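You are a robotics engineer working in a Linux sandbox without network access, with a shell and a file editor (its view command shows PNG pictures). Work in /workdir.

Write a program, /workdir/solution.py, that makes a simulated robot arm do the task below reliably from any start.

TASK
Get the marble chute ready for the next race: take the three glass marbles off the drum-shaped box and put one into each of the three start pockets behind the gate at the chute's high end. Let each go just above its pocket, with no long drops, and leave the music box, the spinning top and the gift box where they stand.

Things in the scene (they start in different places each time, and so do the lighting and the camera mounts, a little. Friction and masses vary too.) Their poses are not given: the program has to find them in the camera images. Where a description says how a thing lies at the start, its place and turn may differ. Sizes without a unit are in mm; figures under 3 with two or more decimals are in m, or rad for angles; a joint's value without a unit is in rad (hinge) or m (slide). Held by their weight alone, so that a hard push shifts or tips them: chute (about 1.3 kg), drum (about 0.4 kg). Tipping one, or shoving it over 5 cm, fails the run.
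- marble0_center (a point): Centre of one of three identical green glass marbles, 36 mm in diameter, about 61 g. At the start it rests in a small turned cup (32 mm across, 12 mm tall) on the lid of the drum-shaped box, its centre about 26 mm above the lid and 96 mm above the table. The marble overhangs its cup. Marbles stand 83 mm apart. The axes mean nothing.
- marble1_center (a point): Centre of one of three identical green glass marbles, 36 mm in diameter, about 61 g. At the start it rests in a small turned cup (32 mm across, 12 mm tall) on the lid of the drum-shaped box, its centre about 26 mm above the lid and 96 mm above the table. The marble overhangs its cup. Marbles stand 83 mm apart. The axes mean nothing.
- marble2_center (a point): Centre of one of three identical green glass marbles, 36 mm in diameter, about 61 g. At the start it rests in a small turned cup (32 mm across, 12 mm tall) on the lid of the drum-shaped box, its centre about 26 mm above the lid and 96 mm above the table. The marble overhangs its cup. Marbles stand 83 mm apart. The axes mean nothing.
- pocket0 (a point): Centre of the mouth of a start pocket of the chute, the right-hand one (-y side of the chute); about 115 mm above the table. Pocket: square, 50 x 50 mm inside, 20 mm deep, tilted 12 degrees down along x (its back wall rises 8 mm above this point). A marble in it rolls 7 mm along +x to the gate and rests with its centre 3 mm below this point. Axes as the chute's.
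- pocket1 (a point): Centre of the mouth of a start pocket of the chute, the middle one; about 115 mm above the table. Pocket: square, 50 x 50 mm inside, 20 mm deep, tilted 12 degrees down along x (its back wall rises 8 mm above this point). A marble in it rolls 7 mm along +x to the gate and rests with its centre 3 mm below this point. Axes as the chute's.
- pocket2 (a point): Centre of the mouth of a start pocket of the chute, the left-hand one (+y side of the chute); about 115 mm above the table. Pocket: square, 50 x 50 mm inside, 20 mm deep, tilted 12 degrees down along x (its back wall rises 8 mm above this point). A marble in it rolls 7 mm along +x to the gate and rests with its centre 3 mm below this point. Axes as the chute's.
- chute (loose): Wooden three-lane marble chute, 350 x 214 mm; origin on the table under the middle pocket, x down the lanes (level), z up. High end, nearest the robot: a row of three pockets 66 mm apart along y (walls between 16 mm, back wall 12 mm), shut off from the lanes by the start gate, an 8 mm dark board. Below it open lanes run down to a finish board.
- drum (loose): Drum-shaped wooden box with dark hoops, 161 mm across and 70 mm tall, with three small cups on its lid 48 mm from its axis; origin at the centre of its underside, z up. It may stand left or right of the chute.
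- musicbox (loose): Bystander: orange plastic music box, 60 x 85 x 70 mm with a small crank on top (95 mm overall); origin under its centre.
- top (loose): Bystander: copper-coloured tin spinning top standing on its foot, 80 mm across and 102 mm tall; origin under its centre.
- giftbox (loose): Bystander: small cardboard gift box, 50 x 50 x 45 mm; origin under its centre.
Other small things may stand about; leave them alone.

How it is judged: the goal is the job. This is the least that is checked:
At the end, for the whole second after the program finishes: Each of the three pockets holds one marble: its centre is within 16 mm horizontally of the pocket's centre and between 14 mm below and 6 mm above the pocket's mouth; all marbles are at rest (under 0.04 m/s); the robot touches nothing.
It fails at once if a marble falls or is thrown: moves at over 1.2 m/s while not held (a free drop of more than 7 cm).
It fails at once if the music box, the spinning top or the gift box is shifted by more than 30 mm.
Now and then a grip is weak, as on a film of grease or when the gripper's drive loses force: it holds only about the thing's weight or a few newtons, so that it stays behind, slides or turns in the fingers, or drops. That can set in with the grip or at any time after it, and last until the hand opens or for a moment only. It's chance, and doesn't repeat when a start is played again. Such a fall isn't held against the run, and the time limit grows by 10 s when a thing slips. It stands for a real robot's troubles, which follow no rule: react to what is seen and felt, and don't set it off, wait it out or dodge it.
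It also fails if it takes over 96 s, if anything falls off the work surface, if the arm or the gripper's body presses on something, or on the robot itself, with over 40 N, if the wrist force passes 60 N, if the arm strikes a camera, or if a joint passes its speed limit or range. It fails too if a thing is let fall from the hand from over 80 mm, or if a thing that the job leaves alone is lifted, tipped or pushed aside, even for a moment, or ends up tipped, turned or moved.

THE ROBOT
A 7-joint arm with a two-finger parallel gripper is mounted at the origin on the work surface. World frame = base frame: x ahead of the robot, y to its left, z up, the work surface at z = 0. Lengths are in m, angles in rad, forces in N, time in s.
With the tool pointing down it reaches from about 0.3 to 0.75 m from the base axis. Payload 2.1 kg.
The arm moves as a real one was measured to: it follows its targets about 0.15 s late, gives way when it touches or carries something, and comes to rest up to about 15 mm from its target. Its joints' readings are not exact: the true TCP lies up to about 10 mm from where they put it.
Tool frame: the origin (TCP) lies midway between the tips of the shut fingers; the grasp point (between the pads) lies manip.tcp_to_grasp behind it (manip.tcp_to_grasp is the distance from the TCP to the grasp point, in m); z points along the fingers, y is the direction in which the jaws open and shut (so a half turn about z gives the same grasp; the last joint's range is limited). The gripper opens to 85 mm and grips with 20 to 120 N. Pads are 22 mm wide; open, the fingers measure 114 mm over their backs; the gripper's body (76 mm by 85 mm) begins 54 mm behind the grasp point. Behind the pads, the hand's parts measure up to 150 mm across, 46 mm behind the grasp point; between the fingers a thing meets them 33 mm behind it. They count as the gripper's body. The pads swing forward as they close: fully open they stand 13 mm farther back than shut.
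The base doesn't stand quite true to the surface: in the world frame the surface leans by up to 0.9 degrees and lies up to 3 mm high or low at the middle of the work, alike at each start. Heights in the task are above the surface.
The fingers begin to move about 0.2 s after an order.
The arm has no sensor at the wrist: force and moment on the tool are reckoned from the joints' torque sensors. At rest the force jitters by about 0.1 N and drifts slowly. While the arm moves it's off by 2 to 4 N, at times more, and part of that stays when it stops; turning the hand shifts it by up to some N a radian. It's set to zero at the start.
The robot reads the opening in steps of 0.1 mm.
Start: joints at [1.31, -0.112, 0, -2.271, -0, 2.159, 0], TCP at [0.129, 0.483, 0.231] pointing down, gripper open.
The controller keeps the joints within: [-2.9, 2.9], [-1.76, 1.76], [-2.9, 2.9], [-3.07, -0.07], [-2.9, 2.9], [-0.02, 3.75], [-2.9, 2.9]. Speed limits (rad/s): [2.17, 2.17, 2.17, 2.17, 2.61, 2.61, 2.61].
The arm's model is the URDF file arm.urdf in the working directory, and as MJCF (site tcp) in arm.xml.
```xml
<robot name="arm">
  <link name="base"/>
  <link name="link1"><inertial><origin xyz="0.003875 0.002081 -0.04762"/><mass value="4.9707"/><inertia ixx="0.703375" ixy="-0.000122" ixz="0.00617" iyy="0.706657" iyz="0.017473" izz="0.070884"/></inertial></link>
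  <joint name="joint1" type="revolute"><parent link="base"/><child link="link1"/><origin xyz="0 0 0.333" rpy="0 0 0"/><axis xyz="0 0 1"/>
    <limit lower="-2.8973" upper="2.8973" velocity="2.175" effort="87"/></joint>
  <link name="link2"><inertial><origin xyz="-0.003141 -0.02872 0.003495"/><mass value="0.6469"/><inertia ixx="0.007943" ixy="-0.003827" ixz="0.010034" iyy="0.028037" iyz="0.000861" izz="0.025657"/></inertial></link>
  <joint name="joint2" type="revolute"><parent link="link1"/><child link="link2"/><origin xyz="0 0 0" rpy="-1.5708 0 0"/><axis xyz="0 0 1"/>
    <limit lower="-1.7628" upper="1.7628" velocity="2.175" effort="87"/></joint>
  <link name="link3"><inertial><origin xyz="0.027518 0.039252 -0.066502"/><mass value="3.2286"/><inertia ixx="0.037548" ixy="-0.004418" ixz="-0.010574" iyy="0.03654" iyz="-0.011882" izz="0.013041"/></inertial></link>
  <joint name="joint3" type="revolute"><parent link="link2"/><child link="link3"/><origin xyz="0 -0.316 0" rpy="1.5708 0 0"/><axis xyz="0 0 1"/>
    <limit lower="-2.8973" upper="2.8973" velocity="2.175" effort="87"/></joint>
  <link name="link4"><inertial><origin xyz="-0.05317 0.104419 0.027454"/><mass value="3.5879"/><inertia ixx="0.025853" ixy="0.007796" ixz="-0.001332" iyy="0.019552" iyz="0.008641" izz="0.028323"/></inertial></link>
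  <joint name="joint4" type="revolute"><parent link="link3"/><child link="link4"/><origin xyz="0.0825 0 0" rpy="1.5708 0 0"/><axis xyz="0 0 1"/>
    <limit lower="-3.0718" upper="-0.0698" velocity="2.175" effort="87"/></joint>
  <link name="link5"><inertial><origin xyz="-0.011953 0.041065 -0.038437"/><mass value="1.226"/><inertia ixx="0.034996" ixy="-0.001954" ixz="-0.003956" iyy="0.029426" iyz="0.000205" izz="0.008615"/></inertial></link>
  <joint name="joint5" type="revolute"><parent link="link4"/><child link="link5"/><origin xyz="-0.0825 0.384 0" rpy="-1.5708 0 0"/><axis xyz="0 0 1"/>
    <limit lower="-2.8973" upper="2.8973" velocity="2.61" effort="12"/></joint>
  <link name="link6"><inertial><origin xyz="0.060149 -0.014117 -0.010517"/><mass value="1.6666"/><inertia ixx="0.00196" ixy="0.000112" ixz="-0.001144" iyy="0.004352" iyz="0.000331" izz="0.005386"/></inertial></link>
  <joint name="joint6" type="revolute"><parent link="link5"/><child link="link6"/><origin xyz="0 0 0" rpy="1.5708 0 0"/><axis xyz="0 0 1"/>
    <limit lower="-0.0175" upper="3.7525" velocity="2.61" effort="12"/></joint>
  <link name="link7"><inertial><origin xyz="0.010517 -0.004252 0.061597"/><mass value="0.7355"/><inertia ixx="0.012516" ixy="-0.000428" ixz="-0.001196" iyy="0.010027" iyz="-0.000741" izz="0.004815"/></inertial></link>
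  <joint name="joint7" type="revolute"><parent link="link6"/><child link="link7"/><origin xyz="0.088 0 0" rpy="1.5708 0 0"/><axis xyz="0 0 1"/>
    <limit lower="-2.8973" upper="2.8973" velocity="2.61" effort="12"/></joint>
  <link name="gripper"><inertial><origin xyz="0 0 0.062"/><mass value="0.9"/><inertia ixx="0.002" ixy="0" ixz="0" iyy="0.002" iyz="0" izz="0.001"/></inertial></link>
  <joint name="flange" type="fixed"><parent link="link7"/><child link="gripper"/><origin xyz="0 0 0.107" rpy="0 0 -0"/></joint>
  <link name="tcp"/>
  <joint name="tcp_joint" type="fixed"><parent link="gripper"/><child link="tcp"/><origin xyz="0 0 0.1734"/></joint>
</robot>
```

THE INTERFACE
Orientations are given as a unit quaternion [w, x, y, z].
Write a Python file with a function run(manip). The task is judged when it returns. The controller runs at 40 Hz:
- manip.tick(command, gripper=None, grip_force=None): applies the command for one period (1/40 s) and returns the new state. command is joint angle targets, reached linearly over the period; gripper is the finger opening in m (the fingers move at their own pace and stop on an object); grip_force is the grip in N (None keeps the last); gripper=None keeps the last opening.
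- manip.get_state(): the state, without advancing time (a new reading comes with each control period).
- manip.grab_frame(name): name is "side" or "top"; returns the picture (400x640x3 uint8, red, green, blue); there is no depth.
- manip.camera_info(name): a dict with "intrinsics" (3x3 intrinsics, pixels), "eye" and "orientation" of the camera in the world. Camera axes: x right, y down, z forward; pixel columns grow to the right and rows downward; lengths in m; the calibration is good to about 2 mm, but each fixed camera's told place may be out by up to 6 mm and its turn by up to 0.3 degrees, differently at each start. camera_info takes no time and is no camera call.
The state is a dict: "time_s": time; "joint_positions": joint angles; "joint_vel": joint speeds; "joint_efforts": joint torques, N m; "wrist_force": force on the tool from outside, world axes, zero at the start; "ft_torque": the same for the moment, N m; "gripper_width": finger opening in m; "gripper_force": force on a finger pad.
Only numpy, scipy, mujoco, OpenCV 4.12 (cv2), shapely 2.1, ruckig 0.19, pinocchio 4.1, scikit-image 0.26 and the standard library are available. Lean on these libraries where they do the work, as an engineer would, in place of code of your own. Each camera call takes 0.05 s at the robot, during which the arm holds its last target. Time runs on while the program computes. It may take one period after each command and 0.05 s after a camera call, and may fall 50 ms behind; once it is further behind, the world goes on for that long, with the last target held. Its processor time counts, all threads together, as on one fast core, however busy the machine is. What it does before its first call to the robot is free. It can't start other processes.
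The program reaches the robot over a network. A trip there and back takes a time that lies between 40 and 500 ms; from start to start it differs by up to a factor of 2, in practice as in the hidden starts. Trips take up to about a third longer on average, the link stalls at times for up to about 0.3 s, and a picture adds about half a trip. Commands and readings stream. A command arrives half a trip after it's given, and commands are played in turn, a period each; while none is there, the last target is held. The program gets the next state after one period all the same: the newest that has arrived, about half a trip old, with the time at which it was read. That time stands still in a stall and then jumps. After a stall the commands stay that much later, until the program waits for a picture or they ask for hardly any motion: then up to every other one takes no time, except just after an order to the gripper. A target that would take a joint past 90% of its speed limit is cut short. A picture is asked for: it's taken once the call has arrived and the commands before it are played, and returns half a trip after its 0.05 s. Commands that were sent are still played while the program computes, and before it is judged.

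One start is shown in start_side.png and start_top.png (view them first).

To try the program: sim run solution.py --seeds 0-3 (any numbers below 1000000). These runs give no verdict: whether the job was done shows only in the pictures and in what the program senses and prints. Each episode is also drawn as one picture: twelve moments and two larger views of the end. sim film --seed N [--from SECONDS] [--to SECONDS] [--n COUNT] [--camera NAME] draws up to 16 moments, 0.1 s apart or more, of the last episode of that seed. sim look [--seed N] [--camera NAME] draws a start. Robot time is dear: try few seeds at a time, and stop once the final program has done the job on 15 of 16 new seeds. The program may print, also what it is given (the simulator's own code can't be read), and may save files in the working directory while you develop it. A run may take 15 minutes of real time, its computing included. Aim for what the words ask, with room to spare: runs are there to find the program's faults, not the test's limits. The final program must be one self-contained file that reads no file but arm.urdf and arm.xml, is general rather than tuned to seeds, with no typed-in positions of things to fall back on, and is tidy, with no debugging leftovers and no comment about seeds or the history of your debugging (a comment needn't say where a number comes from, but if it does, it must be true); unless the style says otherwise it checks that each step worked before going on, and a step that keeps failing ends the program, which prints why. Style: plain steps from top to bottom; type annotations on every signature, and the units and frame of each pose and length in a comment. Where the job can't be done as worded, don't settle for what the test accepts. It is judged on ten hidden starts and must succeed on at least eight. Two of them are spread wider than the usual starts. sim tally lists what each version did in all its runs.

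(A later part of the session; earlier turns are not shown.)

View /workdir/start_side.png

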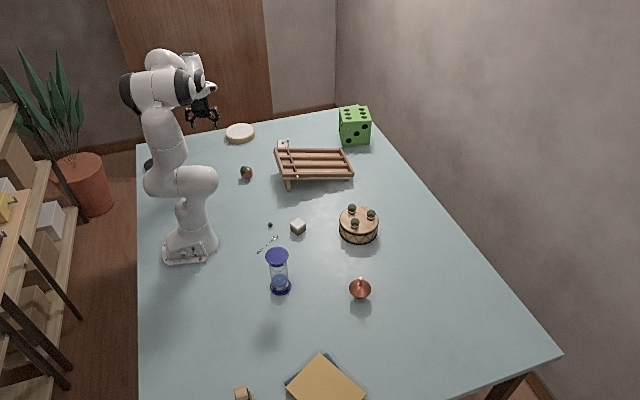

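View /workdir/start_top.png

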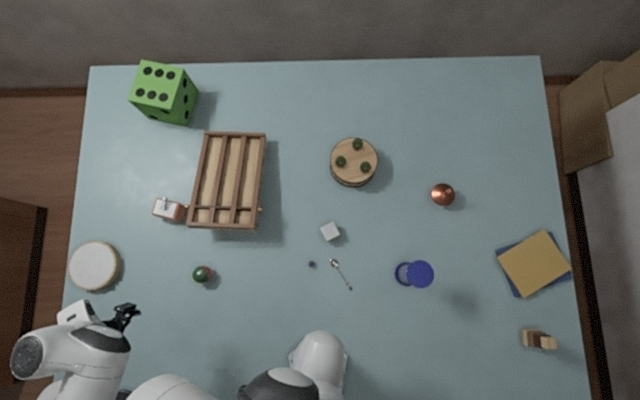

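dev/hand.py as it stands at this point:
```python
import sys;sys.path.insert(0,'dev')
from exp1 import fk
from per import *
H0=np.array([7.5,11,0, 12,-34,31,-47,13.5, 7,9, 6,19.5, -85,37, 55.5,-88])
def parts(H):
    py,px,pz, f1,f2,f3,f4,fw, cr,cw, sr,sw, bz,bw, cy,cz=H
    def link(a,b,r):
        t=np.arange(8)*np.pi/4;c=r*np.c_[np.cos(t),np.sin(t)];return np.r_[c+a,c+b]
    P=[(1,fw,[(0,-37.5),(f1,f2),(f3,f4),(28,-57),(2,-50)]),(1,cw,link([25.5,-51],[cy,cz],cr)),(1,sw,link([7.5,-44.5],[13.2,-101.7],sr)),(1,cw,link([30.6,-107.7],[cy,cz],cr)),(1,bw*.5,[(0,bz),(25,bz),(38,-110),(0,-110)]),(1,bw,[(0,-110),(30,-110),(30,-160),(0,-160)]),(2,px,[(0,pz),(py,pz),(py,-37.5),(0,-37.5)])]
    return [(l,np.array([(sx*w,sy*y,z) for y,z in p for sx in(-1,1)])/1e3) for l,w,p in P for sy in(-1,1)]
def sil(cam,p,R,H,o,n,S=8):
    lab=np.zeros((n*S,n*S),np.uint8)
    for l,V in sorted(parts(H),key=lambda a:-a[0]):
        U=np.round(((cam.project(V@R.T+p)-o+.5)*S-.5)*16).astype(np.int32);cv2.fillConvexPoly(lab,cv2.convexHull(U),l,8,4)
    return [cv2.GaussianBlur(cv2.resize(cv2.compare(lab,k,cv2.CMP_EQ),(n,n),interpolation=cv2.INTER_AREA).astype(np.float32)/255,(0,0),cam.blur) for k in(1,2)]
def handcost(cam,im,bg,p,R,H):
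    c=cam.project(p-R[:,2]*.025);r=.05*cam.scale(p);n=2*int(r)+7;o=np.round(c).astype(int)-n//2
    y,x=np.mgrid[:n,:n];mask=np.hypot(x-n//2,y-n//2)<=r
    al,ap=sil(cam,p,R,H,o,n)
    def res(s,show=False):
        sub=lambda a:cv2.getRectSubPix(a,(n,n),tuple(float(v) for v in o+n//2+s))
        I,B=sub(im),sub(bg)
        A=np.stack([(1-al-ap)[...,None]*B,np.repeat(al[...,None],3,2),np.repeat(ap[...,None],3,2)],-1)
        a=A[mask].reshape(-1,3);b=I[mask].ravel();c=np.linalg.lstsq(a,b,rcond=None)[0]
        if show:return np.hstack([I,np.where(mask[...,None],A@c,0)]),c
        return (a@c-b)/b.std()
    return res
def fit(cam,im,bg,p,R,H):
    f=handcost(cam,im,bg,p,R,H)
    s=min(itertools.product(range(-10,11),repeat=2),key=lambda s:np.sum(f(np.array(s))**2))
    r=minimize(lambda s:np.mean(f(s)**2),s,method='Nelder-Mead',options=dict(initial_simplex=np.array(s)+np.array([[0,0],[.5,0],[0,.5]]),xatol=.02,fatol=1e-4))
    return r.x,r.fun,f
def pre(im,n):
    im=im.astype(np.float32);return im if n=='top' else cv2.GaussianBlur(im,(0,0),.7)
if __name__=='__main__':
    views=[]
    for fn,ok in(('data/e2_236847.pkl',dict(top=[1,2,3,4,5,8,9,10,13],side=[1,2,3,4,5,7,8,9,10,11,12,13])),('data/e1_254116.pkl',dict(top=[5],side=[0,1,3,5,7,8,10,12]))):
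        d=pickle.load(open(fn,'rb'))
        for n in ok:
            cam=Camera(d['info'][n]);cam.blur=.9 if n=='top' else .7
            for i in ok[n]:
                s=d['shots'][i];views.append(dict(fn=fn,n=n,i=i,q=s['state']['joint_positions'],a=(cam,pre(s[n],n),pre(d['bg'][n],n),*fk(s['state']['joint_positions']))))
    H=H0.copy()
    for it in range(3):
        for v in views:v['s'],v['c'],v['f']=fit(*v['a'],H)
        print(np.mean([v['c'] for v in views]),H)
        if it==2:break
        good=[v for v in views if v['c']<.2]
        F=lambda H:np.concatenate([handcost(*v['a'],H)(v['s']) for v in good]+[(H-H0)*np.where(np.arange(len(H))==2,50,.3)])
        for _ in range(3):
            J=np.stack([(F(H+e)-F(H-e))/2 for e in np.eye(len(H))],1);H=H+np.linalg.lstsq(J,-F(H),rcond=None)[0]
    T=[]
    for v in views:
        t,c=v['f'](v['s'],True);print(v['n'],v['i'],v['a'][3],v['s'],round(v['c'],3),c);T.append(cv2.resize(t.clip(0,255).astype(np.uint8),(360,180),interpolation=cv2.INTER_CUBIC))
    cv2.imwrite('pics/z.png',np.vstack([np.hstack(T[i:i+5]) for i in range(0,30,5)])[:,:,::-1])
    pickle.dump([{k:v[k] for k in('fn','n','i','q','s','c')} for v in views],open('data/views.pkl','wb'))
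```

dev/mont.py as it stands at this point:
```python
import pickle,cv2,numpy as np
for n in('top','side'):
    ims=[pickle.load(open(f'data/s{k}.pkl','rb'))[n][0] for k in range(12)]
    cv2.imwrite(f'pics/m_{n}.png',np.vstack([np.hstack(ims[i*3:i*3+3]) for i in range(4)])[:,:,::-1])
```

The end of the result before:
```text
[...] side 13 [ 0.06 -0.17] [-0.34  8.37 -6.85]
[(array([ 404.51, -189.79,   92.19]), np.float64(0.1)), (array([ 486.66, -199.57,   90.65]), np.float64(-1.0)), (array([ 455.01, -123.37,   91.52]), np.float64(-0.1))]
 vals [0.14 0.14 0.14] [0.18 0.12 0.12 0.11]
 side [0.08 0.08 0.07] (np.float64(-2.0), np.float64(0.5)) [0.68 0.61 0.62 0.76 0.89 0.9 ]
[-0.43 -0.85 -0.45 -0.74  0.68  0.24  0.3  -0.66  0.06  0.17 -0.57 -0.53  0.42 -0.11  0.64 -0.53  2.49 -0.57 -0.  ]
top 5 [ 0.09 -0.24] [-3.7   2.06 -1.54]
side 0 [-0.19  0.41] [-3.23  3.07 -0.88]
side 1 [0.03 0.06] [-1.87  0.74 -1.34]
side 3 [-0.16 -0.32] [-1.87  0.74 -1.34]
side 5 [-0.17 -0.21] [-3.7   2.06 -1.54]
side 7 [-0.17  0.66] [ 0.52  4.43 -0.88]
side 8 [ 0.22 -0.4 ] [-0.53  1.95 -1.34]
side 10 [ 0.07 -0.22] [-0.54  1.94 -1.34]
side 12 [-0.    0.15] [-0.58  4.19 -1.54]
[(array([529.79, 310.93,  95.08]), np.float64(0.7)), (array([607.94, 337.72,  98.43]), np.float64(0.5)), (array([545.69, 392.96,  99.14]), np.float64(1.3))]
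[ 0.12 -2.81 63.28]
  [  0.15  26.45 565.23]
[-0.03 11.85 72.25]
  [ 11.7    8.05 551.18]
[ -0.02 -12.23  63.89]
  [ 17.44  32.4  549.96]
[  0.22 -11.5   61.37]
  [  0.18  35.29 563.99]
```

```bash
cd /workdir; cat > solution.py <<'E'
"""Move three marbles from the drum into the three start pockets of the chute.

Lengths are in m, angles in rad, times in s, forces in N and picture positions in pixels
(column, row). Points and rotations are in the world frame unless a comment names another:
  tool frame: origin at the TCP, z along the fingers, y along the jaws' travel;
  ramp frame: origin at the middle pocket's mouth, x down the sloping lanes, y to the left.
"""
from __future__ import annotations

import itertools
from dataclasses import dataclass
from typing import Any, Callable

import cv2
import mujoco
import numpy as np
from scipy.ndimage import convolve1d, map_coordinates
from scipy.optimize import least_squares, minimize
from scipy.spatial.transform import Rotation, Slerp
from skimage.feature import peak_local_max

Array = np.ndarray
UP = np.array([0.0, 0.0, 1.0])
PERIOD = 1 / 40

# Sizes of the things (m); heights are above the table.
MARBLE_RADIUS = 0.018
MARBLE_SPACING = 0.083
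CUP_MARBLE_HEIGHT = 0.096
DRUM_RADIUS = 0.0805
DRUM_HEIGHT = 0.070
POCKET_HEIGHT = 0.115
POCKET_DEPTH = 0.020
POCKET_Y = (-0.066, 0.0, 0.066)  # ramp frame
RAMP_X = (-0.037, 0.313)  # ramp frame: back and front end
RAMP_HALF_WIDTH = 0.107
RAMP_SLOPE = np.radians(12)

# Handling (m, m/s, N).
GRASP_DEPTH = 0.011  # the marble's centre lies this far behind the TCP
RELEASE_GAP = 0.007  # TCP above the pocket's mouth when the marble is let go
CARRY_HEIGHT = 0.150  # TCP above the table: the marble clears the things on it
TRAVEL_Z = 0.310  # world z of the TCP for long moves with the empty hand
APPROACH_OPENING = 0.064
RELEASE_OPENING = 0.048
GRIP_FORCE = 30.0
TRAVEL_SPEED = 0.55
CARRY_SPEED = 0.16
APPROACH_SPEED = 0.12
FORCE_LIMIT = 22.0
MAX_SETBACKS = 5


class Failure(Exception):
    """A step failed for good; the message says why."""


class Setback(Exception):
    """A step failed but can be tried again after a fresh look."""


# ---------------------------------------------------------------- geometry

@dataclass
class Pose:
    position: Array  # origin in the world frame, m
    rotation: Array  # 3x3, columns are the frame's axes in the world frame

    def to_world(self, points: Any) -> Array:
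        return np.asarray(points) @ self.rotation.T + self.position

    def to_local(self, points: Array) -> Array:
        return (points - self.position) @ self.rotation

    def shifted(self, offset: Array) -> Pose:
        """The same pose moved by offset (world frame, m)."""
        return Pose(self.position + offset, self.rotation)

    def at_z(self, z: float) -> Pose:
        """The same pose at world height z (m)."""
        return self.shifted(UP * (z - self.position[2]))


@dataclass
class Camera:
    intrinsics: Array  # 3x3, pixels
    pose: Pose  # world frame, m

    def project(self, points: Array) -> Array:
        """Pixels of world points (m)."""
        pixels = self.pose.to_local(points) @ self.intrinsics.T
        return pixels[..., :2] / pixels[..., 2:]

    def ray(self, pixels: Array) -> Array:
        """Unit lines of sight (world frame) through pixels."""
        rays = np.insert(pixels, 2, 1, axis=-1) @ (self.pose.rotation @ np.linalg.inv(self.intrinsics)).T
        return rays / np.linalg.norm(rays, axis=-1, keepdims=True)

    def at_z(self, pixels: Array, z: float) -> Array:
        """World points (m) at world height z (m) that are seen at pixels."""
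        rays = self.ray(pixels)
        return self.pose.position + rays * (z - self.pose.position[2]) / rays[..., 2:]

    def scale(self, point: Array) -> float:
        """Pixels per m at a world point."""
        return self.intrinsics[0, 0] / self.pose.to_local(point)[2]


def tool_rotation(yaw: float, tilt: float = 0.0, heading: float = 0.0) -> Array:
    """Tool pointing down with its x axis at yaw, then its fingers swung by tilt towards heading."""
    swing = Rotation.from_rotvec(tilt * np.array([np.sin(heading), -np.cos(heading), 0.0]))
    return (swing * Rotation.from_euler("ZX", [yaw, np.pi])).as_matrix()


def yaw_of(pose: Pose) -> float:
    return float(np.arctan2(pose.rotation[1, 0], pose.rotation[0, 0]))


# ---------------------------------------------------------------- arm

class Arm:
    """Kinematics and guarded motion. Poses are those of the TCP in the world frame, m."""

    def __init__(self, manip: Any) -> None:
        self.manip = manip
        self.model = mujoco.MjModel.from_xml_path("arm.xml")
        self.data = mujoco.MjData(self.model)
        self.state = manip.get_state()
        self.command = np.array(self.state["joint_positions"])
        self.joint_offsets = np.zeros(7)  # true minus read joint angles, rad
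        self.lag = 0.3  # s from giving a command to reading its first effect
        self.holding = False

    def forward(self, joints: Array) -> Pose:
        self.data.qpos[:] = joints + self.joint_offsets
        mujoco.mj_kinematics(self.model, self.data)
        return Pose(self.data.site_xpos[0].copy(), self.data.site_xmat[0].reshape(3, 3).copy())

    def inverse(self, pose: Pose, seed: Array) -> Array | None:
        """Joint angles near seed that give pose, elbow up; None if there are none."""
        joints, jacobian = seed.copy(), np.zeros((6, 7))
        low, high = self.model.jnt_range.T + np.array([[0.1], [-0.1]])
        for step in range(60):
            now = self.forward(joints)
            error = np.r_[pose.position - now.position, cv2.Rodrigues(pose.rotation @ now.rotation.T)[0].ravel()]
            if step > 0 and np.abs(error).max() < 1e-4:
                return joints if joints[3] < -0.6 else None
            mujoco.mj_comPos(self.model, self.data)
            mujoco.mj_jacSite(self.model, self.data, jacobian[:3], jacobian[3:], 0)
            free = [0, 1, 3, 4, 5, 6]  # the third joint stays put, which keeps the elbow up
            part = jacobian[:, free]
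            change = np.linalg.solve(part.T @ part + 1e-4 * np.eye(6), part.T @ error)
            joints[free] += change * min(1.0, 0.4 / max(np.abs(change).max(), 1e-9))
            joints = np.clip(joints, low, high)
        return None

    def pose(self) -> Pose:
        return self.forward(self.state["joint_positions"])

    def target(self) -> Pose:
        return self.forward(self.command)

    def tick(self, opening: float | None = None, guarded: bool = False) -> None:
        """Send the current command for one period, and watch the grip and the wrist force."""
        self.state = self.manip.tick(self.command, opening, GRIP_FORCE)
        if self.holding and self.state["gripper_width"] < 1.5 * MARBLE_RADIUS:
            self.holding = False
            raise Setback("the marble slipped out of the fingers")
        if guarded and np.linalg.norm(self.state["wrist_force"]) > FORCE_LIMIT:
            self.command = np.array(self.state["joint_positions"])
            raise Setback("the hand met something")

    def wait(self, seconds: float) -> None:
        for _ in range(round(seconds / PERIOD)):
            self.tick()

    def wait_still(self) -> None:
        """Hold the command until it has been played and the arm is at rest."""
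        self.wait(self.lag)
        calm = 0
        for _ in range(round(1.5 / PERIOD)):
            before = self.state["time_s"]
            self.tick()
            if self.state["time_s"] > before:
                calm = calm + 1 if np.abs(self.state["joint_vel"]).max() < 0.015 else 0
            if calm >= 3:
                return

    def move(self, poses: list[Pose], speed: float, straight: bool = True, guarded: bool = True,
             blend: float = 0.5) -> None:
        """Pass through poses at speed (m/s), on straight lines or else evenly in the joints.

        Start, corners and stop are rounded over blend seconds.
        """
        path, times, last = [self.command], [0.0], self.target()
        for goal in poses:
            length = np.linalg.norm(goal.position - last.position)
            count = int(length / 0.03) + 1 if straight else 1
            turn = Slerp([0, 1], Rotation.from_matrix([last.rotation, goal.rotation]))
            for share in np.arange(1, count + 1) / count:
                position = last.position + share * (goal.position - last.position)
                joints = self.inverse(Pose(position, turn(share).as_matrix()), path[-1])
                if joints is None:
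                    raise Failure(f"the arm cannot reach {position.round(3)}")
                joint_time = np.abs(joints - path[-1]).max() / 1.3  # at 1.3 rad/s
                times.append(times[-1] + max(length / count / speed, joint_time, 1e-3))
                path.append(joints)
            last = goal
        clock = np.arange(-blend / 2, times[-1] + blend / 2 + PERIOD, PERIOD)
        samples = np.column_stack([np.interp(clock, times, joint) for joint in np.transpose(path)])
        window = np.hanning(2 * round(blend / PERIOD / 2) + 1)
        for joints in convolve1d(samples, window / window.sum(), axis=0, mode="nearest"):
            self.command = joints
            self.tick(guarded=guarded)

    def rise(self, z: float) -> Pose:
        """The current target, raised to world height z (m) if it is below."""
        target = self.target()
        return target.at_z(max(z, target.position[2]))

    def settle(self, goal: Pose) -> None:
        """Shift the target until the TCP rests at goal: friction makes the joints stop short."""
        for _ in range(6):
            self.wait_still()
            error = goal.position - self.pose().position
            print(f"   settle {self.state['time_s']:.1f} {(error*1e3).round(1)}")
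            if np.linalg.norm(error) < 0.002:
                return
            self.move([self.target().shifted(error)], APPROACH_SPEED, blend=0.1)
        self.wait_still()
        miss = np.linalg.norm(goal.position - self.pose().position)
        if miss > 0.005:
            raise Setback(f"the hand stays {miss * 1000:.0f} mm from its goal")

    def set_fingers(self, opening: float) -> float:
        """Order an opening (m), wait for the fingers to stop, and return the opening reached."""
        self.tick(opening)
        self.wait(self.lag + 0.2)
        history = []
        for _ in range(round(2.0 / PERIOD)):
            self.tick()
            if not history or self.state["time_s"] > history[-1][0]:
                history.append((self.state["time_s"], self.state["gripper_width"]))
            if len(history) > 6 and abs(history[-1][1] - history[-7][1]) < 0.0003:
                break
        return self.state["gripper_width"]

    def picture(self, name: str) -> Array:
        return self.manip.grab_frame(name).astype(np.float32)


# ---------------------------------------------------------------- picture tools

def sample(picture: Array, pixels: Array) -> Array:
    return map_coordinates(picture, np.asarray(pixels).T[::-1], order=1, mode="nearest")


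def polish(cost: Callable[[Array], float], start: Array) -> tuple[Array, float]:
    """The pixel near start with the least cost, and that cost."""
    simplex = start + np.array([[0, 0], [0.7, 0], [0, 0.7]])
    result = minimize(cost, start, method="Nelder-Mead",
                      options={"initial_simplex": simplex, "xatol": 0.02, "fatol": 1e-3})
    return result.x, result.fun


def coverage(shapes: list[tuple[int, Array]], size: Array, labels: int, blur: float) -> Array:
    """Paint convex shapes (label, corner pixels) in turn; return each label's share of each pixel."""
    fine = 4
    canvas = np.zeros((size[1] * fine, size[0] * fine), np.uint8)
    for label, corners in shapes:
        corners = np.round(((corners + 0.5) * fine - 0.5) * 16).astype(np.int32)
        cv2.fillConvexPoly(canvas, cv2.convexHull(corners), label, shift=4)
    shares = [cv2.resize(cv2.compare(canvas, label, cv2.CMP_EQ), tuple(size), interpolation=cv2.INTER_AREA)
              for label in range(labels)]
    return cv2.GaussianBlur(np.dstack(shares).astype(np.float32) / 255, (0, 0), blur)


# ---------------------------------------------------------------- marbles

def marble_score(picture: Array, radius: float) -> Array:
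    """How much greener a disc of radius (pixels) is than its surroundings, at each pixel."""
    red, green, blue = cv2.split(cv2.GaussianBlur(picture, (0, 0), 1.0))
    greenness = (green - 0.4 * red - 0.6 * blue) / (green + 10)  # near zero for wood and table
    reach = int(2 * radius) + 1
    distance = np.hypot(*np.mgrid[-reach:reach + 1, -reach:reach + 1]) / radius
    disc, ring = distance < 0.8, (distance > 1.4) & (distance < 2.0)
    return cv2.filter2D(greenness, -1, disc / disc.sum() - ring / ring.sum())


def fit_marble(camera: Camera, picture: Array, guess: Array) -> tuple[Array, float]:
    """Fit a marble's dark outline near guess (world, m): its pixel, and its sharpness up to 1."""
    start = camera.project(guess)
    sight = camera.ray(start)
    across = np.cross(sight, [1.0, 0.0, 0.0])
    across /= np.linalg.norm(across)
    angles = np.linspace(0, 2 * np.pi, 40, endpoint=False)
    rim = np.outer(np.cos(angles), across) + np.outer(np.sin(angles), np.cross(sight, across))
    rim = rim[rim[:, 2] > -0.4]  # the underside may be hidden
    step = 0.8 / camera.scale(guess)
    inner = camera.project(guess + rim * (MARBLE_RADIUS - step)) - start
    outer = camera.project(guess + rim * (MARBLE_RADIUS + step)) - start
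    red = np.sqrt(picture[..., 0])

    def cost(pixel: Array) -> float:
        return -np.mean(np.tanh((sample(red, outer + pixel) - sample(red, inner + pixel)) / 3))

    pixel, least = polish(cost, start)
    return pixel, -least


def find_marbles_on_drum(cameras: dict[str, Camera], pictures: dict[str, Array]) -> dict[str, Array]:
    """Pixels (3x2) of the triangle of marbles in each camera's picture."""
    top, side = cameras["top"], cameras["side"]
    score = marble_score(pictures["top"], 5.5)
    peaks = peak_local_max(score, min_distance=4, threshold_abs=0.03, num_peaks=25)[:, ::-1].astype(float)
    points, strength = top.at_z(peaks, CUP_MARBLE_HEIGHT), sample(score, peaks)
    triples = np.array(list(itertools.combinations(range(len(peaks)), 3)), int).reshape(-1, 3)
    sides = np.linalg.norm(points[triples] - points[np.roll(triples, 1, axis=1)], axis=2)
    misfit = np.abs(sides - MARBLE_SPACING).max(axis=1)
    if not (misfit < 0.01).any():
        raise Failure("no triangle of marbles is seen from above")
    best = triples[np.argmax(strength[triples].min(axis=1) - 10 * misfit)]
    top_pixels = np.array([fit_marble(top, pictures["top"], point)[0] for point in points[best]])

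    score = marble_score(pictures["side"], 4.3)
    expected = side.project(top.at_z(top_pixels, CUP_MARBLE_HEIGHT))
    shifts = np.array(list(itertools.product(np.arange(-8, 8.1, 0.5), repeat=2)))
    shift = shifts[np.argmax(sum(sample(score, pixel + shifts) for pixel in expected))]
    fits = [fit_marble(side, pictures["side"], point) for point in side.at_z(expected + shift, CUP_MARBLE_HEIGHT)]
    if min(sharpness for _, sharpness in fits) < 0.25:
        raise Failure("the marbles are not seen from the side")
    return {"top": top_pixels, "side": np.array([pixel for pixel, _ in fits])}


# ---------------------------------------------------------------- hand-eye calibration

# The shut hand as mirrored prisms in the tool frame, mm: label (1 linkage, 2 pad), corners (x, y, z).
HAND_PRISMS = [
    (2, [(8, 0, 0), (8, 10, 0), (8, 10, -38), (8, 0, -38)]),
    (1, [(11, 0, -38), (11, 9, -37), (11, 38, -53), (11, 28, -57), (11, 2, -50)]),
    (1, [(7, 22, -55), (7, 29, -46), (7, 60, -78), (7, 52, -86)]),
    (1, [(14, 3, -42), (14, 12, -42), (14, 18, -102), (14, 9, -102)]),
    (1, [(15, 0, -82), (15, 25, -82), (15, 38, -110), (15, 0, -110)]),
    (1, [(29, 0, -110), (29, 30, -110), (29, 30, -160), (29, 0, -160)]),
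]


@dataclass
class HandView:
    camera: str
    joints: Array  # as read, rad
    pixel: Array  # where the TCP was seen


def find_hand(camera: Camera, picture: Array, background: Array, tool: Pose) -> Array | None:
    """The TCP's pixel, from the dark shape of the shut fingers near tool; None if they are not seen."""
    radius = 0.05 * camera.scale(tool.position)
    size = 2 * int(radius) + 7
    centre = np.round(camera.project(tool.to_world([0, 0, -0.025])))
    shapes = []
    for (label, corners), side in itertools.product(HAND_PRISMS, (-1, 1)):
        points = np.vstack([np.multiply(corners, [face, side, 1]) for face in (-1, 1)]) / 1000
        shapes.append((label, camera.project(tool.to_world(points)) - centre + size // 2))
    inside = np.hypot(*(np.mgrid[:size, :size] - size // 2)) <= radius
    shares = np.repeat(coverage(shapes, np.array([size, size]), 3, 0.9)[inside], 3, axis=0)
    picture, background = (cv2.GaussianBlur(image, (0, 0), 0.6) for image in (picture, background))

    def cost(shift: Array) -> float:
        """Share of the patch's variance that a grey hand before the background leaves unexplained."""
        seen, behind = (cv2.getRectSubPix(image, (size, size), (centre + shift).tolist())[inside].ravel()
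                        for image in (picture, background))
        basis = np.column_stack([shares[:, 0] * behind, shares[:, 1:]]).astype(float)
        gain, linkage, pad = weights = np.linalg.solve(basis.T @ basis + 1e-6 * np.eye(3), basis.T @ seen)
        if not 0.6 < gain < 1.4 or linkage > 0.7 * behind.mean():
            return 1.0
        return np.mean((basis @ weights - seen) ** 2) / seen.var()

    shift, misfit = polish(cost, min(np.array(list(itertools.product(range(-10, 11, 2), repeat=2))), key=cost))
    print(f"   hand {shift.round(2)} {misfit:.3f}")
    return camera.project(tool.position) + shift if misfit < 0.2 else None


def show_hand(arm: Arm, cameras: dict[str, Camera], backgrounds: dict[str, Array], pose: Pose,
              names: list[str]) -> list[HandView]:
    """Hold the shut hand at pose and find it in the named cameras."""
    arm.move([pose], TRAVEL_SPEED, straight=False)
    arm.wait(0.4)
    pictures = {name: arm.picture(name) for name in names}
    arm.tick()
    joints = np.array(arm.state["joint_positions"])
    pixels = {name: find_hand(cameras[name], pictures[name], backgrounds[name], arm.forward(joints))
              for name in names}
    return [HandView(name, joints, pixel) for name, pixel in pixels.items() if pixel is not None]


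def table_z(table: Array, point: Array) -> float:
    """World z (m) of the table under point; table is its z at x = 0.5, y = 0 and its two slopes."""
    return table[0] + table[1] * (point[..., 0] - 0.5) + table[2] * point[..., 1]


def calibrate(arm: Arm, told: dict[str, Camera], views: list[HandView],
              marble_pixels: dict[str, Array]) -> tuple[dict[str, Camera], Array, Array, Array]:
    """Bundle adjustment: the cameras, the joint offsets, the table and the marbles' centres (world, m)."""
    rough = told["top"].at_z(marble_pixels["top"], CUP_MARBLE_HEIGHT)

    def unpack(unknowns: Array) -> tuple[dict[str, Camera], Array, Array, Array]:
        """The unknowns are counted in standard deviations of the errors to be expected."""
        cameras = {}
        for (name, camera), (place, turn) in zip(told.items(), unknowns[:12].reshape(2, 2, 3)):
            rotation = Rotation.from_rotvec(0.0025 * turn).as_matrix() @ camera.pose.rotation
            cameras[name] = Camera(camera.intrinsics, Pose(camera.pose.position + 0.0035 * place, rotation))
        table = unknowns[19:22] * [0.002, 0.008, 0.008]
        return cameras, 0.004 * unknowns[12:19], table, rough + 0.05 * unknowns[22:].reshape(3, 3)

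    def residuals(unknowns: Array) -> Array:
        cameras, offsets, table, marbles = unpack(unknowns)
        pixels = [cameras[view.camera].project(arm.forward(view.joints + offsets).position) - view.pixel
                  for view in views]
        pixels += [(cameras[name].project(marbles) - marble_pixels[name]).ravel() for name in cameras]
        errors = np.concatenate(pixels) / 0.3
        heights = (marbles[:, 2] - table_z(table, marbles) - CUP_MARBLE_HEIGHT) / 0.001
        return np.r_[errors / (1 + (errors / 3) ** 2) ** 0.25, heights, unknowns]

    result = least_squares(residuals, np.zeros(31), method="lm", ftol=1e-4)
    view_errors = np.linalg.norm(result.fun[:2 * len(views)].reshape(-1, 2), axis=1)
    print("   bundle", view_errors.round(1), result.x[:22].round(1))
    for name in told:
        if sum(view.camera == name and error < 3 for view, error in zip(views, view_errors)) < 2:
            raise Failure(f"the {name} camera gave too few good views of the hand")
    return unpack(result.x)


# ---------------------------------------------------------------- chute

# Boxes in the ramp frame, m: material (0 board, 1 wall, 2 gate), x range, y range, z range.
RAMP_BOXES = [
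    (0, (-0.033, -0.015), (-0.100, 0.100), (-0.110, -0.030)),
    (0, RAMP_X, (-RAMP_HALF_WIDTH, RAMP_HALF_WIDTH), (-0.030, -POCKET_DEPTH)),
    (2, (0.025, 0.033), (-0.091, 0.091), (-POCKET_DEPTH, 0.0)),
    *[(1, RAMP_X, (y - 0.008, y + 0.008), (-POCKET_DEPTH, 0.0)) for y in (-0.099, -0.033, 0.033, 0.099)],
    (1, (RAMP_X[0], -0.025), (-RAMP_HALF_WIDTH, RAMP_HALF_WIDTH), (-POCKET_DEPTH, 0.0)),
    (1, (RAMP_X[1] - 0.012, RAMP_X[1]), (-RAMP_HALF_WIDTH, RAMP_HALF_WIDTH), (-POCKET_DEPTH, 0.008)),
]


def ramp_pose(values: Array) -> Pose:
    """The ramp frame from its world x, y, z (m) and yaw."""
    return Pose(np.array(values[:3]), Rotation.from_euler("ZY", [values[3], RAMP_SLOPE]).as_matrix())


def find_chute_roughly(top: Camera, picture: Array) -> Array:
    """World x, y, z (m) and yaw of the ramp frame, from the wooden rectangle seen from above."""
    cell = 0.006
    x, y = np.mgrid[0.1:1.2:cell, -0.8:0.8:cell]
    pixels = top.project(np.dstack([x, y, np.full_like(x, 0.085)])).astype(np.float32)
    red, green, blue = cv2.split(picture)
    wood = cv2.remap(((red > 1.12 * blue) & (red > green)).astype(np.float32), pixels, None, cv2.INTER_LINEAR)
    dx, dy = np.mgrid[-42:43, -42:43] * cell
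    best_match, best = 0.6, None
    for yaw in np.radians(np.arange(-88, 90, 4)):
        along, across = dx * np.cos(yaw) + dy * np.sin(yaw), dy * np.cos(yaw) - dx * np.sin(yaw)
        outside = np.maximum(np.abs(along) - np.ptp(RAMP_X) / 2, np.abs(across) - RAMP_HALF_WIDTH)
        body, rim = outside < 0, (outside > 0.005) & (outside < 0.035)
        match = cv2.filter2D(wood, -1, body / body.sum() - rim / rim.sum(), borderType=cv2.BORDER_CONSTANT)
        at = np.unravel_index(match.argmax(), match.shape)
        if match[at] > best_match:
            back = np.mean(RAMP_X) * np.cos(RAMP_SLOPE) - 0.005
            best_match = match[at]
            best = np.array([x[at] - back * np.cos(yaw), y[at] - back * np.sin(yaw), POCKET_HEIGHT, yaw])
    if best is None:
        raise Failure("the chute is not seen from above")
    return best


def ramp_faces(camera: Camera, ramp: Pose) -> list[tuple[int, Array]]:
    """The faces that the camera sees (label by material and direction, corner pixels), hidden ones first."""
    eye, faces = ramp.to_local(camera.pose.position), []
    for material, *ranges in RAMP_BOXES:
        corners = np.array(list(itertools.product(*ranges)))
        pixels = camera.project(ramp.to_world(corners))
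        for axis, (low, high) in enumerate(ranges):
            if low <= eye[axis] <= high:
                continue
            level = low if eye[axis] < low else high
            outer = level == RAMP_X[0] or (axis == 1 and abs(level) > 0.1)
            layer = 0 if material == 0 else 3 if axis == 2 else 2 if outer else 1
            faces.append((layer, 1 + 3 * material + axis, pixels[corners[:, axis] == level]))
    return [face[1:] for face in sorted(faces, key=lambda face: face[0])]


def ramp_misfit(camera: Camera, picture: Array, near: Pose, blur: float) -> Callable[[Pose], Array]:
    """A function that gives the colour errors of the chute's high end drawn at a pose close to near."""
    box = list(itertools.product((-0.06, 0.2), (-0.13, 0.13), (-0.03, 0.0)))  # ramp frame, m
    outline = camera.project(near.to_world(box)).astype(np.int32)
    first = np.maximum(outline.min(axis=0), 0)
    last = np.minimum(outline.max(axis=0), picture.shape[1::-1])
    inside = cv2.fillConvexPoly(np.zeros((last - first)[::-1], np.uint8), cv2.convexHull(outline - first), 1) > 0
    red, green, blue = np.log(picture[first[1]:last[1], first[0]:last[0]][inside] + 5).T
    colours = np.column_stack([0.35 * green, red - green, green - blue])  # hue counts most: shadows keep it

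    def misfit(ramp: Pose) -> Array:
        faces = [(label, pixels - first) for label, pixels in ramp_faces(camera, ramp)]
        shares = coverage(faces, last - first, 10, blur)[inside].astype(float)
        paints = np.linalg.solve(shares.T @ shares + 1e-3 * np.eye(10), shares.T @ colours)
        return (shares @ paints - colours).ravel() / colours.std(axis=0).mean() / np.sqrt(colours.size)

    return misfit


def fit_chute(cameras: dict[str, Camera], pictures: dict[str, Array], rough: Array, table: Array) -> Pose:
    """The ramp frame that makes the drawn chute match both pictures."""
    values = rough + np.r_[UP * table_z(table, rough), 0.0]
    for names, blur, steps in ((["top"], 2.0, [0.002, 0.002, 0.0, 0.015]),
                               (["top", "side"], 0.9, [0.001, 0.001, 0.001, 0.008])):
        misfits = [ramp_misfit(cameras[name], pictures[name], ramp_pose(values), blur) for name in names]

        def errors(trial: Array) -> Array:
            return np.concatenate([misfit(ramp_pose(trial)) for misfit in misfits])

        for _ in range(10):
            slopes = np.column_stack([(errors(values + step) - errors(values - step)) / 2 for step in np.diag(steps)])
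            change = np.linalg.lstsq(slopes, -errors(values), rcond=1e-6)[0]
            values = values + 1.3 * change * steps
            if np.abs(change).max() < 0.1:
                break
    height_error = values[2] - table_z(table, values) - POCKET_HEIGHT
    unexplained = np.sum(errors(values) ** 2) / 2
    print("   chute", values.round(4), round(height_error, 4), round(unexplained, 2))
    if abs(height_error) > 0.012 or unexplained > 0.6:
        raise Failure("the two cameras disagree on where the chute is")
    return ramp_pose(values)


# ---------------------------------------------------------------- the scene

@dataclass
class Scene:
    cameras: dict[str, Camera]
    backgrounds: dict[str, Array]  # the pictures at the start
    table: Array  # see table_z
    cups: Array  # 3x3, centres of marbles resting in the cups, world, m
    ramp: Pose

    def seat(self, pocket: int) -> Array:
        """Centre (world, m) of a marble at rest in a pocket."""
        return self.ramp.to_world([0.007, POCKET_Y[pocket], MARBLE_RADIUS - POCKET_DEPTH])


def darkening(scene: Scene, name: str, picture: Array, centre: Array) -> float:
    """By what share the red of a marble-sized spot at centre (world, m) has dropped since the start."""
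    camera = scene.cameras[name]
    spot = np.mgrid[-1:2, -1:2].reshape(2, -1).T * 0.35 * MARBLE_RADIUS * camera.scale(centre)
    pixels = camera.project(centre) + spot
    return 1 - sample(picture[..., 0], pixels).mean() / sample(scene.backgrounds[name][..., 0], pixels).mean()


def pocket_is_filled(scene: Scene, name: str, picture: Array, pocket: int) -> bool:
    """Whether the named camera shows a green, dark, round spot where a marble rests in the pocket."""
    camera, seat = scene.cameras[name], scene.seat(pocket)
    radius = MARBLE_RADIUS * camera.scale(seat)
    gain = marble_score(picture, radius) - marble_score(scene.backgrounds[name], radius)
    places = seat + np.outer(np.linspace(-0.008, 0.008, 5), scene.ramp.rotation[:, 1])
    greener = sample(gain, camera.project(places))
    darker = darkening(scene, name, picture, places[greener.argmax()])
    print(f"   pocket {pocket} {name} greener {greener.max():.3f} darker {darker:.2f} {greener.argmax()}")
    return greener.max() > 0.025 and darker > 0.2


def resting_place(scene: Scene, camera: Camera, pixel: Array) -> Array:
    """Centre (world, m) of a marble seen at pixel, given that it rests in a cup or on lid, chute or table."""
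    for cup in scene.cups:
        if np.linalg.norm(camera.at_z(pixel, cup[2]) - cup) < 0.010:
            return camera.at_z(pixel, cup[2])
    drum = scene.cups.mean(axis=0)
    on_lid = camera.at_z(pixel, drum[2] - CUP_MARBLE_HEIGHT + DRUM_HEIGHT + MARBLE_RADIUS)
    if np.linalg.norm((on_lid - drum)[:2]) < DRUM_RADIUS:
        return on_lid
    ramp_camera = Camera(camera.intrinsics, Pose(scene.ramp.to_local(camera.pose.position),
                                                 scene.ramp.rotation.T @ camera.pose.rotation))
    on_ramp = ramp_camera.at_z(pixel, MARBLE_RADIUS - POCKET_DEPTH)
    if RAMP_X[0] < on_ramp[0] < RAMP_X[1] and abs(on_ramp[1]) < RAMP_HALF_WIDTH - 0.01:
        return scene.ramp.to_world(on_ramp)
    return camera.at_z(pixel, table_z(scene.table, camera.at_z(pixel, MARBLE_RADIUS)) + MARBLE_RADIUS)


def find_loose_marbles(scene: Scene, name: str, picture: Array) -> list[Array]:
    """Centres (world, m) of the marbles outside the pockets, clearest first: in a cup, or new since the start."""
    camera = scene.cameras[name]
    score = marble_score(picture, MARBLE_RADIUS * camera.scale(scene.cups[0]))
    found = []
    for peak in peak_local_max(score, min_distance=4, threshold_abs=0.025, num_peaks=40)[:, ::-1].astype(float):
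        pixel, sharpness = fit_marble(camera, picture, resting_place(scene, camera, peak))
        centre = resting_place(scene, camera, pixel)
        in_cup = np.linalg.norm(scene.cups - centre, axis=1).min() < 0.010
        taken = [scene.seat(pocket) for pocket in range(3)] + found
        if (sharpness > 0.25 and (in_cup or darkening(scene, name, picture, centre) > 0.35)
                and np.linalg.norm(taken - centre, axis=1).min() > 0.02):
            print(f"   loose {name} {centre.round(3)} {sharpness:.2f} {sample(score,[peak])[0]:.3f} {darkening(scene, name, picture, centre):.2f}")
            found.append(centre)
    return found


# ---------------------------------------------------------------- grasp choice

# The open hand as boxes in the tool frame, mirrored in y, m: centre and half sizes.
HAND_BOXES = np.array([
    [(0, APPROACH_OPENING / 2 + 0.007, -0.025), (0.011, 0.007, 0.019)],  # finger
    [(0, 0.045, -0.055), (0.014, 0.018, 0.012)],  # knuckle
    [(0, 0, -0.090), (0.020, 0.075, 0.030)],  # linkage
    [(0, 0, -0.125), (0.038, 0.043, 0.052)],  # body
    [(0, 0, -0.280), (0.085, 0.085, 0.110)],  # wrist
])


def fixed_obstacles(scene: Scene) -> Array:
    """Points (world, m) on the drum, the chute and whatever else stood on the table at the start."""
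    drum = scene.cups.mean(axis=0) - UP * CUP_MARBLE_HEIGHT
    circle = np.array([(np.cos(angle), np.sin(angle), 0) for angle in np.arange(0, 2 * np.pi, 0.1)])
    points = [drum + DRUM_RADIUS * circle + UP * height for height in np.linspace(0, DRUM_HEIGHT, 8)]
    points += [cup + 0.016 * circle[::5] - UP * 0.016 for cup in scene.cups]
    for _, *ranges in RAMP_BOXES:
        grid = np.meshgrid(*[np.linspace(low, high, int((high - low) / 0.01) + 2) for low, high in ranges])
        points.append(scene.ramp.to_world(np.column_stack([axis.ravel() for axis in grid])))

    # Other things are what differs from the table in the top picture, taken to be up to 0.1 m tall.
    top, picture = scene.cameras["top"], cv2.GaussianBlur(scene.backgrounds["top"], (0, 0), 1.0)
    hue = np.log(picture[..., ::2] + 5) - np.log(picture[..., 1:2] + 5)
    other = np.linalg.norm(hue - np.median(hue[100:300, 150:490], axis=(0, 1)), axis=2) > 0.11
    known = np.zeros(other.shape, np.uint8)
    for group in (np.vstack(points[:11]), np.vstack(points[11:])):
        cv2.fillConvexPoly(known, cv2.convexHull(top.project(group).astype(np.int32)), 1)
    other &= cv2.dilate(known, np.ones((11, 11))) == 0
    pixels = 2.0 * np.argwhere(other[::2, ::2])[:, ::-1]
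    points += [top.at_z(pixels, z) for z in (0.01, 0.04, 0.07, 0.1)]
    return np.vstack(points)


def plan_grasp(arm: Arm, scene: Scene, marble: Array, others: list[Array]) -> Pose:
    """A reachable TCP pose around marble (world, m) with room for the hand, upright if it can be."""
    ball = MARBLE_RADIUS * np.vstack([Rotation.create_group("I").apply([0.2, 0.3, 0.93]), UP])
    points = np.vstack([fixed_obstacles(scene), *[other + ball for other in others]])
    points = points[(np.linalg.norm(points - marble, axis=1) < 0.22) & (points[:, 2] > marble[2] - 0.025)]
    azimuth = np.arctan2(marble[1], marble[0])
    best_merit, best = -np.inf, None
    for tilt in (0.0, 0.3, 0.6, 0.9):
        headings = azimuth + np.arange(8) * np.pi / 4 if tilt else [0.0]
        for heading, turn in itertools.product(headings, np.radians([0, -22, 22, -45, 45, -68, 68, 90])):
            cost = 0.008 * tilt + 0.001 * abs(turn)
            if 0.012 - cost <= best_merit:
                continue
            rotation = tool_rotation(yaw_of(scene.ramp) + turn, tilt, heading)
            grasp = Pose(marble + GRASP_DEPTH * rotation[:, 2], rotation)
            local = grasp.to_local(points)
            local[:, 1] = np.abs(local[:, 1])
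            room = min((np.abs(local - centre) - half).max(axis=1).min(initial=0.012) for centre, half in HAND_BOXES)
            lowest = min(grasp.to_world(centre * [1, side, 1])[2] - np.abs(rotation[2]) @ half
                         for centre, half in HAND_BOXES for side in (-1, 1))
            if lowest < marble[2] - MARBLE_RADIUS + 0.003 or room < 0.002 or room - cost <= best_merit:
                continue
            if all(arm.inverse(pose, arm.command) is not None for pose in (grasp, above(scene, grasp))):
                best_merit, best = room - cost, grasp
    if best is None:
        raise Failure(f"the marble at {marble.round(3)} is out of reach or has no room for the fingers")
    return best


def above(scene: Scene, grasp: Pose) -> Pose:
    """The pose at carrying height from which the hand moves along its fingers to grasp."""
    rise = table_z(scene.table, grasp.position) + CARRY_HEIGHT - grasp.position[2]
    return grasp.shifted(-rise * grasp.rotation[:, 2]).at_z(grasp.position[2] + rise)


# ---------------------------------------------------------------- steps

def measure_scene(arm: Arm) -> Scene:
    """Find the marbles and the chute, and tie cameras and arm together by showing them the hand."""
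    told = {}
    for name in ("top", "side"):
        info = arm.manip.camera_info(name)
        rotation = Rotation.from_quat(info["orientation"], scalar_first=True).as_matrix()
        told[name] = Camera(np.array(info["intrinsics"]), Pose(np.array(info["eye"]), rotation))
    pictures = {name: arm.picture(name) for name in told}
    arm.tick(0.0)
    marble_pixels = find_marbles_on_drum(told, pictures)
    chute = find_chute_roughly(told["top"], pictures["top"])
    drum = told["top"].at_z(marble_pixels["top"], CUP_MARBLE_HEIGHT).mean(axis=0)

    # The top camera sees the fingers only when they are swung out from under the wrist.
    arm.move([arm.rise(TRAVEL_Z), Pose(np.array([0.45, 0.35, TRAVEL_Z]), tool_rotation(1.3))],
             TRAVEL_SPEED, straight=False)
    views = []
    for position, yaw, tilt in (((0.48, 0.28, 0.21), 1.4, 0.5), ((0.60, 0.05, 0.21), 1.2, 0.75),
                                ((0.50, -0.18, 0.21), 1.0, 0.9)):
        pose = Pose(np.array(position), tool_rotation(yaw, tilt, -np.pi / 2))
        views += show_hand(arm, told, pictures, pose, ["top", "side"])
    for place in (chute[:3], drum):
        pose = Pose(place, tool_rotation(0.8)).at_z(0.21)
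        views += show_hand(arm, told, pictures, pose, ["side"])
    arm.tick(APPROACH_OPENING)
    cameras, arm.joint_offsets, table, cups = calibrate(arm, told, views, marble_pixels)
    print("   table", table.round(4), cups.round(4).tolist())
    ramp = fit_chute(cameras, pictures, find_chute_roughly(cameras["top"], pictures["top"]), table)
    return Scene(cameras, pictures, table, cups, ramp)


def pick(arm: Arm, scene: Scene, grasp: Pose) -> None:
    """Take the marble at grasp; the hand starts above the things."""
    arm.tick(APPROACH_OPENING)
    over = above(scene, grasp)
    if arm.target().position[2] > TRAVEL_Z - 0.02:
        arm.move([over.at_z(TRAVEL_Z), over.shifted(0.03 * UP)], TRAVEL_SPEED, straight=False)
    else:
        arm.move([over.shifted(0.03 * UP)], TRAVEL_SPEED / 2)
    arm.move([over, grasp], APPROACH_SPEED)
    arm.settle(grasp)
    width = arm.set_fingers(0.0)
    print(f"   grip {arm.state['time_s']:.1f} {width:.4f} {arm.state['gripper_force']:.1f}")
    if abs(width - 2 * MARBLE_RADIUS) > 0.005:
        raise Setback(f"the fingers shut to {width * 1000:.0f} mm, which is no marble")
    arm.holding = True
    arm.move([over], APPROACH_SPEED, guarded=False)


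def place(arm: Arm, scene: Scene, pocket: int) -> None:
    """Carry the marble to the pocket, never over the open lanes, and let go just above its mouth."""
    rotation = tool_rotation(yaw_of(scene.ramp))
    release = Pose(scene.ramp.to_world([0.0, POCKET_Y[pocket], 0.0]) + RELEASE_GAP * UP, rotation)
    z = table_z(scene.table, release.position) + CARRY_HEIGHT
    x, y, _ = scene.ramp.to_local(arm.target().position)
    route = [release.at_z(z)]
    if x > 0:
        route.insert(0, Pose(scene.ramp.to_world([0.0, np.sign(y) * (RAMP_HALF_WIDTH + 0.04), 0.0]), rotation).at_z(z))
    arm.move(route, CARRY_SPEED)
    arm.move([release.shifted(0.004 * UP)], APPROACH_SPEED)
    arm.settle(release)
    arm.holding = False
    width = arm.set_fingers(RELEASE_OPENING)
    if width < RELEASE_OPENING - 0.004:
        raise Setback("the fingers did not open")
    arm.move([arm.rise(z + 0.04)], 2 * APPROACH_SPEED, guarded=False)
    if not pocket_is_filled(scene, "side", arm.picture("side"), pocket):
        raise Setback(f"no marble is seen in pocket {pocket}")


def back_off(arm: Arm) -> None:
    """Leave whatever the fingers touch: open them and draw them back along their length."""
    arm.holding = False
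    arm.set_fingers(RELEASE_OPENING)
    target = arm.target()
    arm.move([target.shifted(-0.05 * target.rotation[:, 2])], APPROACH_SPEED, guarded=False)


def survey(arm: Arm, scene: Scene, park: Pose) -> tuple[list[int], list[Array]]:
    """With the arm out of the way: the empty pockets, and the loose marbles (world, m) once they rest."""
    target = arm.target()
    azimuth, reach = np.arctan2(target.position[1], target.position[0]), np.hypot(*target.position[:2])
    clear = Pose(target.position * min(1.0, 0.65 / reach), tool_rotation(azimuth)).at_z(TRAVEL_Z)
    arm.move([arm.rise(0.2), clear, park], TRAVEL_SPEED, straight=False)
    before = []
    for _ in range(12):
        picture = arm.picture("top")
        empty = [pocket for pocket in range(3) if not pocket_is_filled(scene, "top", picture, pocket)]
        if not empty:
            return [], []
        loose = find_loose_marbles(scene, "top", picture) or find_loose_marbles(scene, "side", arm.picture("side"))
        resting = [marble for marble in loose if any(np.linalg.norm(marble - old) < 0.0015 for old in before)]
        if resting:
            return empty, resting
        before = loose
        arm.wait(0.3)
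    raise Failure(f"pockets {empty} are empty, but no resting marble is in sight")


def fill_pockets(arm: Arm) -> None:
    park = arm.rise(TRAVEL_Z)
    scene = measure_scene(arm)
    empty, loose = [0, 1, 2], list(scene.cups)
    for _ in range(MAX_SETBACKS + 1):
        try:
            while empty and loose:
                # The nearest marble goes to the farthest pocket, so none is carried over another.
                loose.sort(key=lambda centre: np.linalg.norm(centre - scene.ramp.position))
                marble = loose.pop(0)
                pocket = max(empty, key=lambda index: np.linalg.norm(scene.seat(index) - marble))
                pick(arm, scene, plan_grasp(arm, scene, marble, loose))
                place(arm, scene, pocket)
                empty.remove(pocket)
                print(f"{arm.state['time_s']:.1f} s: pocket {pocket} is filled")
        except Setback as setback:
            print(f"{arm.state['time_s']:.1f} s: {setback}; looking again")
            back_off(arm)
        empty, loose = survey(arm, scene, park)
        if not empty:
            return
    raise Failure(f"pockets {empty} are still empty after {MAX_SETBACKS + 1} rounds")


def run(manip: Any) -> None:
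    arm = Arm(manip)
    try:
        fill_pockets(arm)
        print("Done: a marble is seen in each of the three pockets.")
    except (Failure, Setback) as failure:
        print(f"Stopped: {failure}.")
E
cat > dev/rec.py <<'E'
import sys,types,pickle,numpy as np
sol=types.ModuleType('sol');sys.modules['sol']=sol
exec(compile(open('/workdir/solution.py').read(),'solution.py','exec'),sol.__dict__)
class P:
    def __init__(s,m):s.m=m;s.log=[];s.pics=[];s.tcp_to_grasp=m.tcp_to_grasp
    def tick(s,c,g=None,f=None):
        st=s.m.tick(c,g,f);s.log.append((np.array(c),g,st));return st
    def get_state(s):return s.m.get_state()
    def camera_info(s,n):return s.m.camera_info(n)
    def grab_frame(s,n):
        im=s.m.grab_frame(n);s.pics.append((len(s.log),n,im));return im
def run(m):
    p=P(m)
    try:sol.run(p)
    finally:
        info={n:m.camera_info(n) for n in('top','side')};k=int(abs(info['top']['eye'][0])*1e6)
        pickle.dump(dict(log=p.log,pics=p.pics,info=info),open(f'/workdir/data/r_{k}.pkl','wb'));print('rec',k)
E
cat > dev/t0.py <<'E'
import sys;sys.path.insert(0,'.')
import pickle,time,numpy as np,solution as S
from solution import *
def cams(info):return {n:Camera(info[n]['intrinsics'],Pose(info[n]['eye'],Rotation.from_quat(info[n]['orientation'],scalar_first=True).as_matrix())) for n in('top','side')}
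if __name__=='__main__':
  class M:
    t=0;q=np.array([1.31,-.112,0,-2.271,0,2.159,0]);L=[]
    def get_state(s):return dict(time_s=s.t,joint_positions=s.q,joint_vel=np.zeros(7),wrist_force=np.zeros(3),gripper_width=.036)
    def tick(s,q,*a):s.t+=.025;s.q=q;s.L.append(q);return s.get_state()
  m=M();arm=Arm(m)
  arm.move([arm.rise(TRAVEL_Z), Pose(np.array([0.45, 0.35, TRAVEL_Z]), tool_rotation(1.3))],TRAVEL_SPEED, straight=False)
  for p,y,t in (((0.48, 0.28, 0.21), 1.4, 0.5), ((0.60, 0.05, 0.21), 1.2, 0.75),((0.50, -0.18, 0.21), 1.0, 0.9),((.4,.25,.21),.8,0),((.6,-.3,.21),.8,0)):
    m.L.clear();arm.move([Pose(np.array(p),tool_rotation(y,t,-np.pi/2))],TRAVEL_SPEED,straight=False);print(m.t,m.q.round(2),min(arm.forward(q).position[2] for q in m.L))
  for k in range(12):
    d=pickle.load(open(f'data/s{k}.pkl','rb'));c=cams({n:d[n+'_info'] for n in('top','side')});p={n:d[n][0].astype(np.float32) for n in c}
    t=time.process_time();mp=find_marbles_on_drum(c,p);r=find_chute_roughly(c['top'],p['top']);t1=time.process_time()
    try:ramp=fit_chute(c,p,r,np.zeros(3))
    except Failure as e:print(e);continue
    t2=time.process_time();sc=Scene(c,p,np.zeros(3),c['top'].at_z(mp['top'],.096),ramp);g=plan_grasp(arm,sc,sc.cups[0],list(sc.cups[1:]));print(r.round(3),round(yaw_of(g),2),g.rotation[:,2].round(2),np.round([t1-t,t2-t1,time.process_time()-t2],2))
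E
OMP_NUM_THREADS=1 OPENBLAS_NUM_THREADS=1 python dev/t0.py
```

```text
2.1499999999999964 [ 0.7   0.32  0.   -1.77 -0.38  1.74 -0.56] 0.20999938433737453
3.149999999999993 [ 0.36  0.4   0.   -1.74 -0.71  1.77 -0.55] 0.2080826272524378
4.1499999999999915 [ 0.01  0.07  0.   -2.3  -1.06  2.02 -0.32] 0.20999784982357977
5.500000000000011 [ 0.56 -0.17  0.   -2.39 -0.    2.22 -0.24] 0.18898598567188846
7.100000000000033 [-0.46  0.41  0.   -1.62 -0.    2.04 -1.26] 0.20997529256227343
   chute [ 0.596  -0.2748  0.1046 -0.2523] -0.0104 0.21
[ 0.585 -0.275  0.115 -0.209] -0.25 [-0. -0. -1.] [0.15 0.56 0.02]
   chute [0.4137 0.2537 0.1186 0.2201] 0.0036 0.26
[0.405 0.253 0.115 0.209] 0.22 [ 0. -0. -1.] [0.14 0.61 0.02]
   chute [ 0.5945 -0.1062  0.1092 -0.2074] -0.0058 0.21
[ 0.573 -0.101  0.115 -0.209] -0.21 [-0. -0. -1.] [0.14 0.63 0.02]
   chute [ 0.4303  0.1593  0.1239 -0.1104] 0.0089 0.26
[ 0.433  0.166  0.115 -0.14 ] -0.11 [-0. -0. -1.] [0.14 0.35 0.02]
   chute [0.4388 0.2889 0.1085 0.0366] -0.0065 0.33
[0.426 0.292 0.115 0.   ] 0.04 [ 0. -0. -1.] [0.14 0.58 0.02]
   chute [ 0.5301 -0.1393  0.1196 -0.2081] 0.0046 0.26
[ 0.525 -0.137  0.115 -0.209] -0.21 [-0. -0. -1.] [0.15 0.39 0.02]
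   chute [ 0.4346  0.1972  0.1192 -0.1426] 0.0042 0.29
[ 0.429  0.205  0.115 -0.209] -0.14 [-0. -0. -1.] [0.16 0.73 0.02]
   chute [ 0.523  -0.1386  0.1155 -0.0615] 0.0005 0.26
[ 0.51  -0.137  0.115 -0.07 ] -0.06 [-0. -0. -1.] [0.15 0.42 0.02]
   chute [0.5013 0.2304 0.1187 0.1338] 0.0037 0.29
[0.498 0.241 0.115 0.07 ] 0.13 [ 0. -0. -1.] [0.14 0.32 0.02]
   chute [ 0.4478 -0.0626  0.1005  0.1424] -0.0145 0.22
the two cameras disagree on where the chute is
   chute [ 0.5772 -0.2533  0.1131 -0.2312] -0.0019 0.17
[ 0.561 -0.251  0.115 -0.209] -0.23 [-0. -0. -1.] [0.16 0.45 0.02]
   chute [ 0.6293 -0.162   0.1212 -0.1823] 0.0062 0.22
[ 0.619 -0.164  0.115 -0.14 ] -0.18 [-0. -0. -1.] [0.18 0.66 0.03]
```

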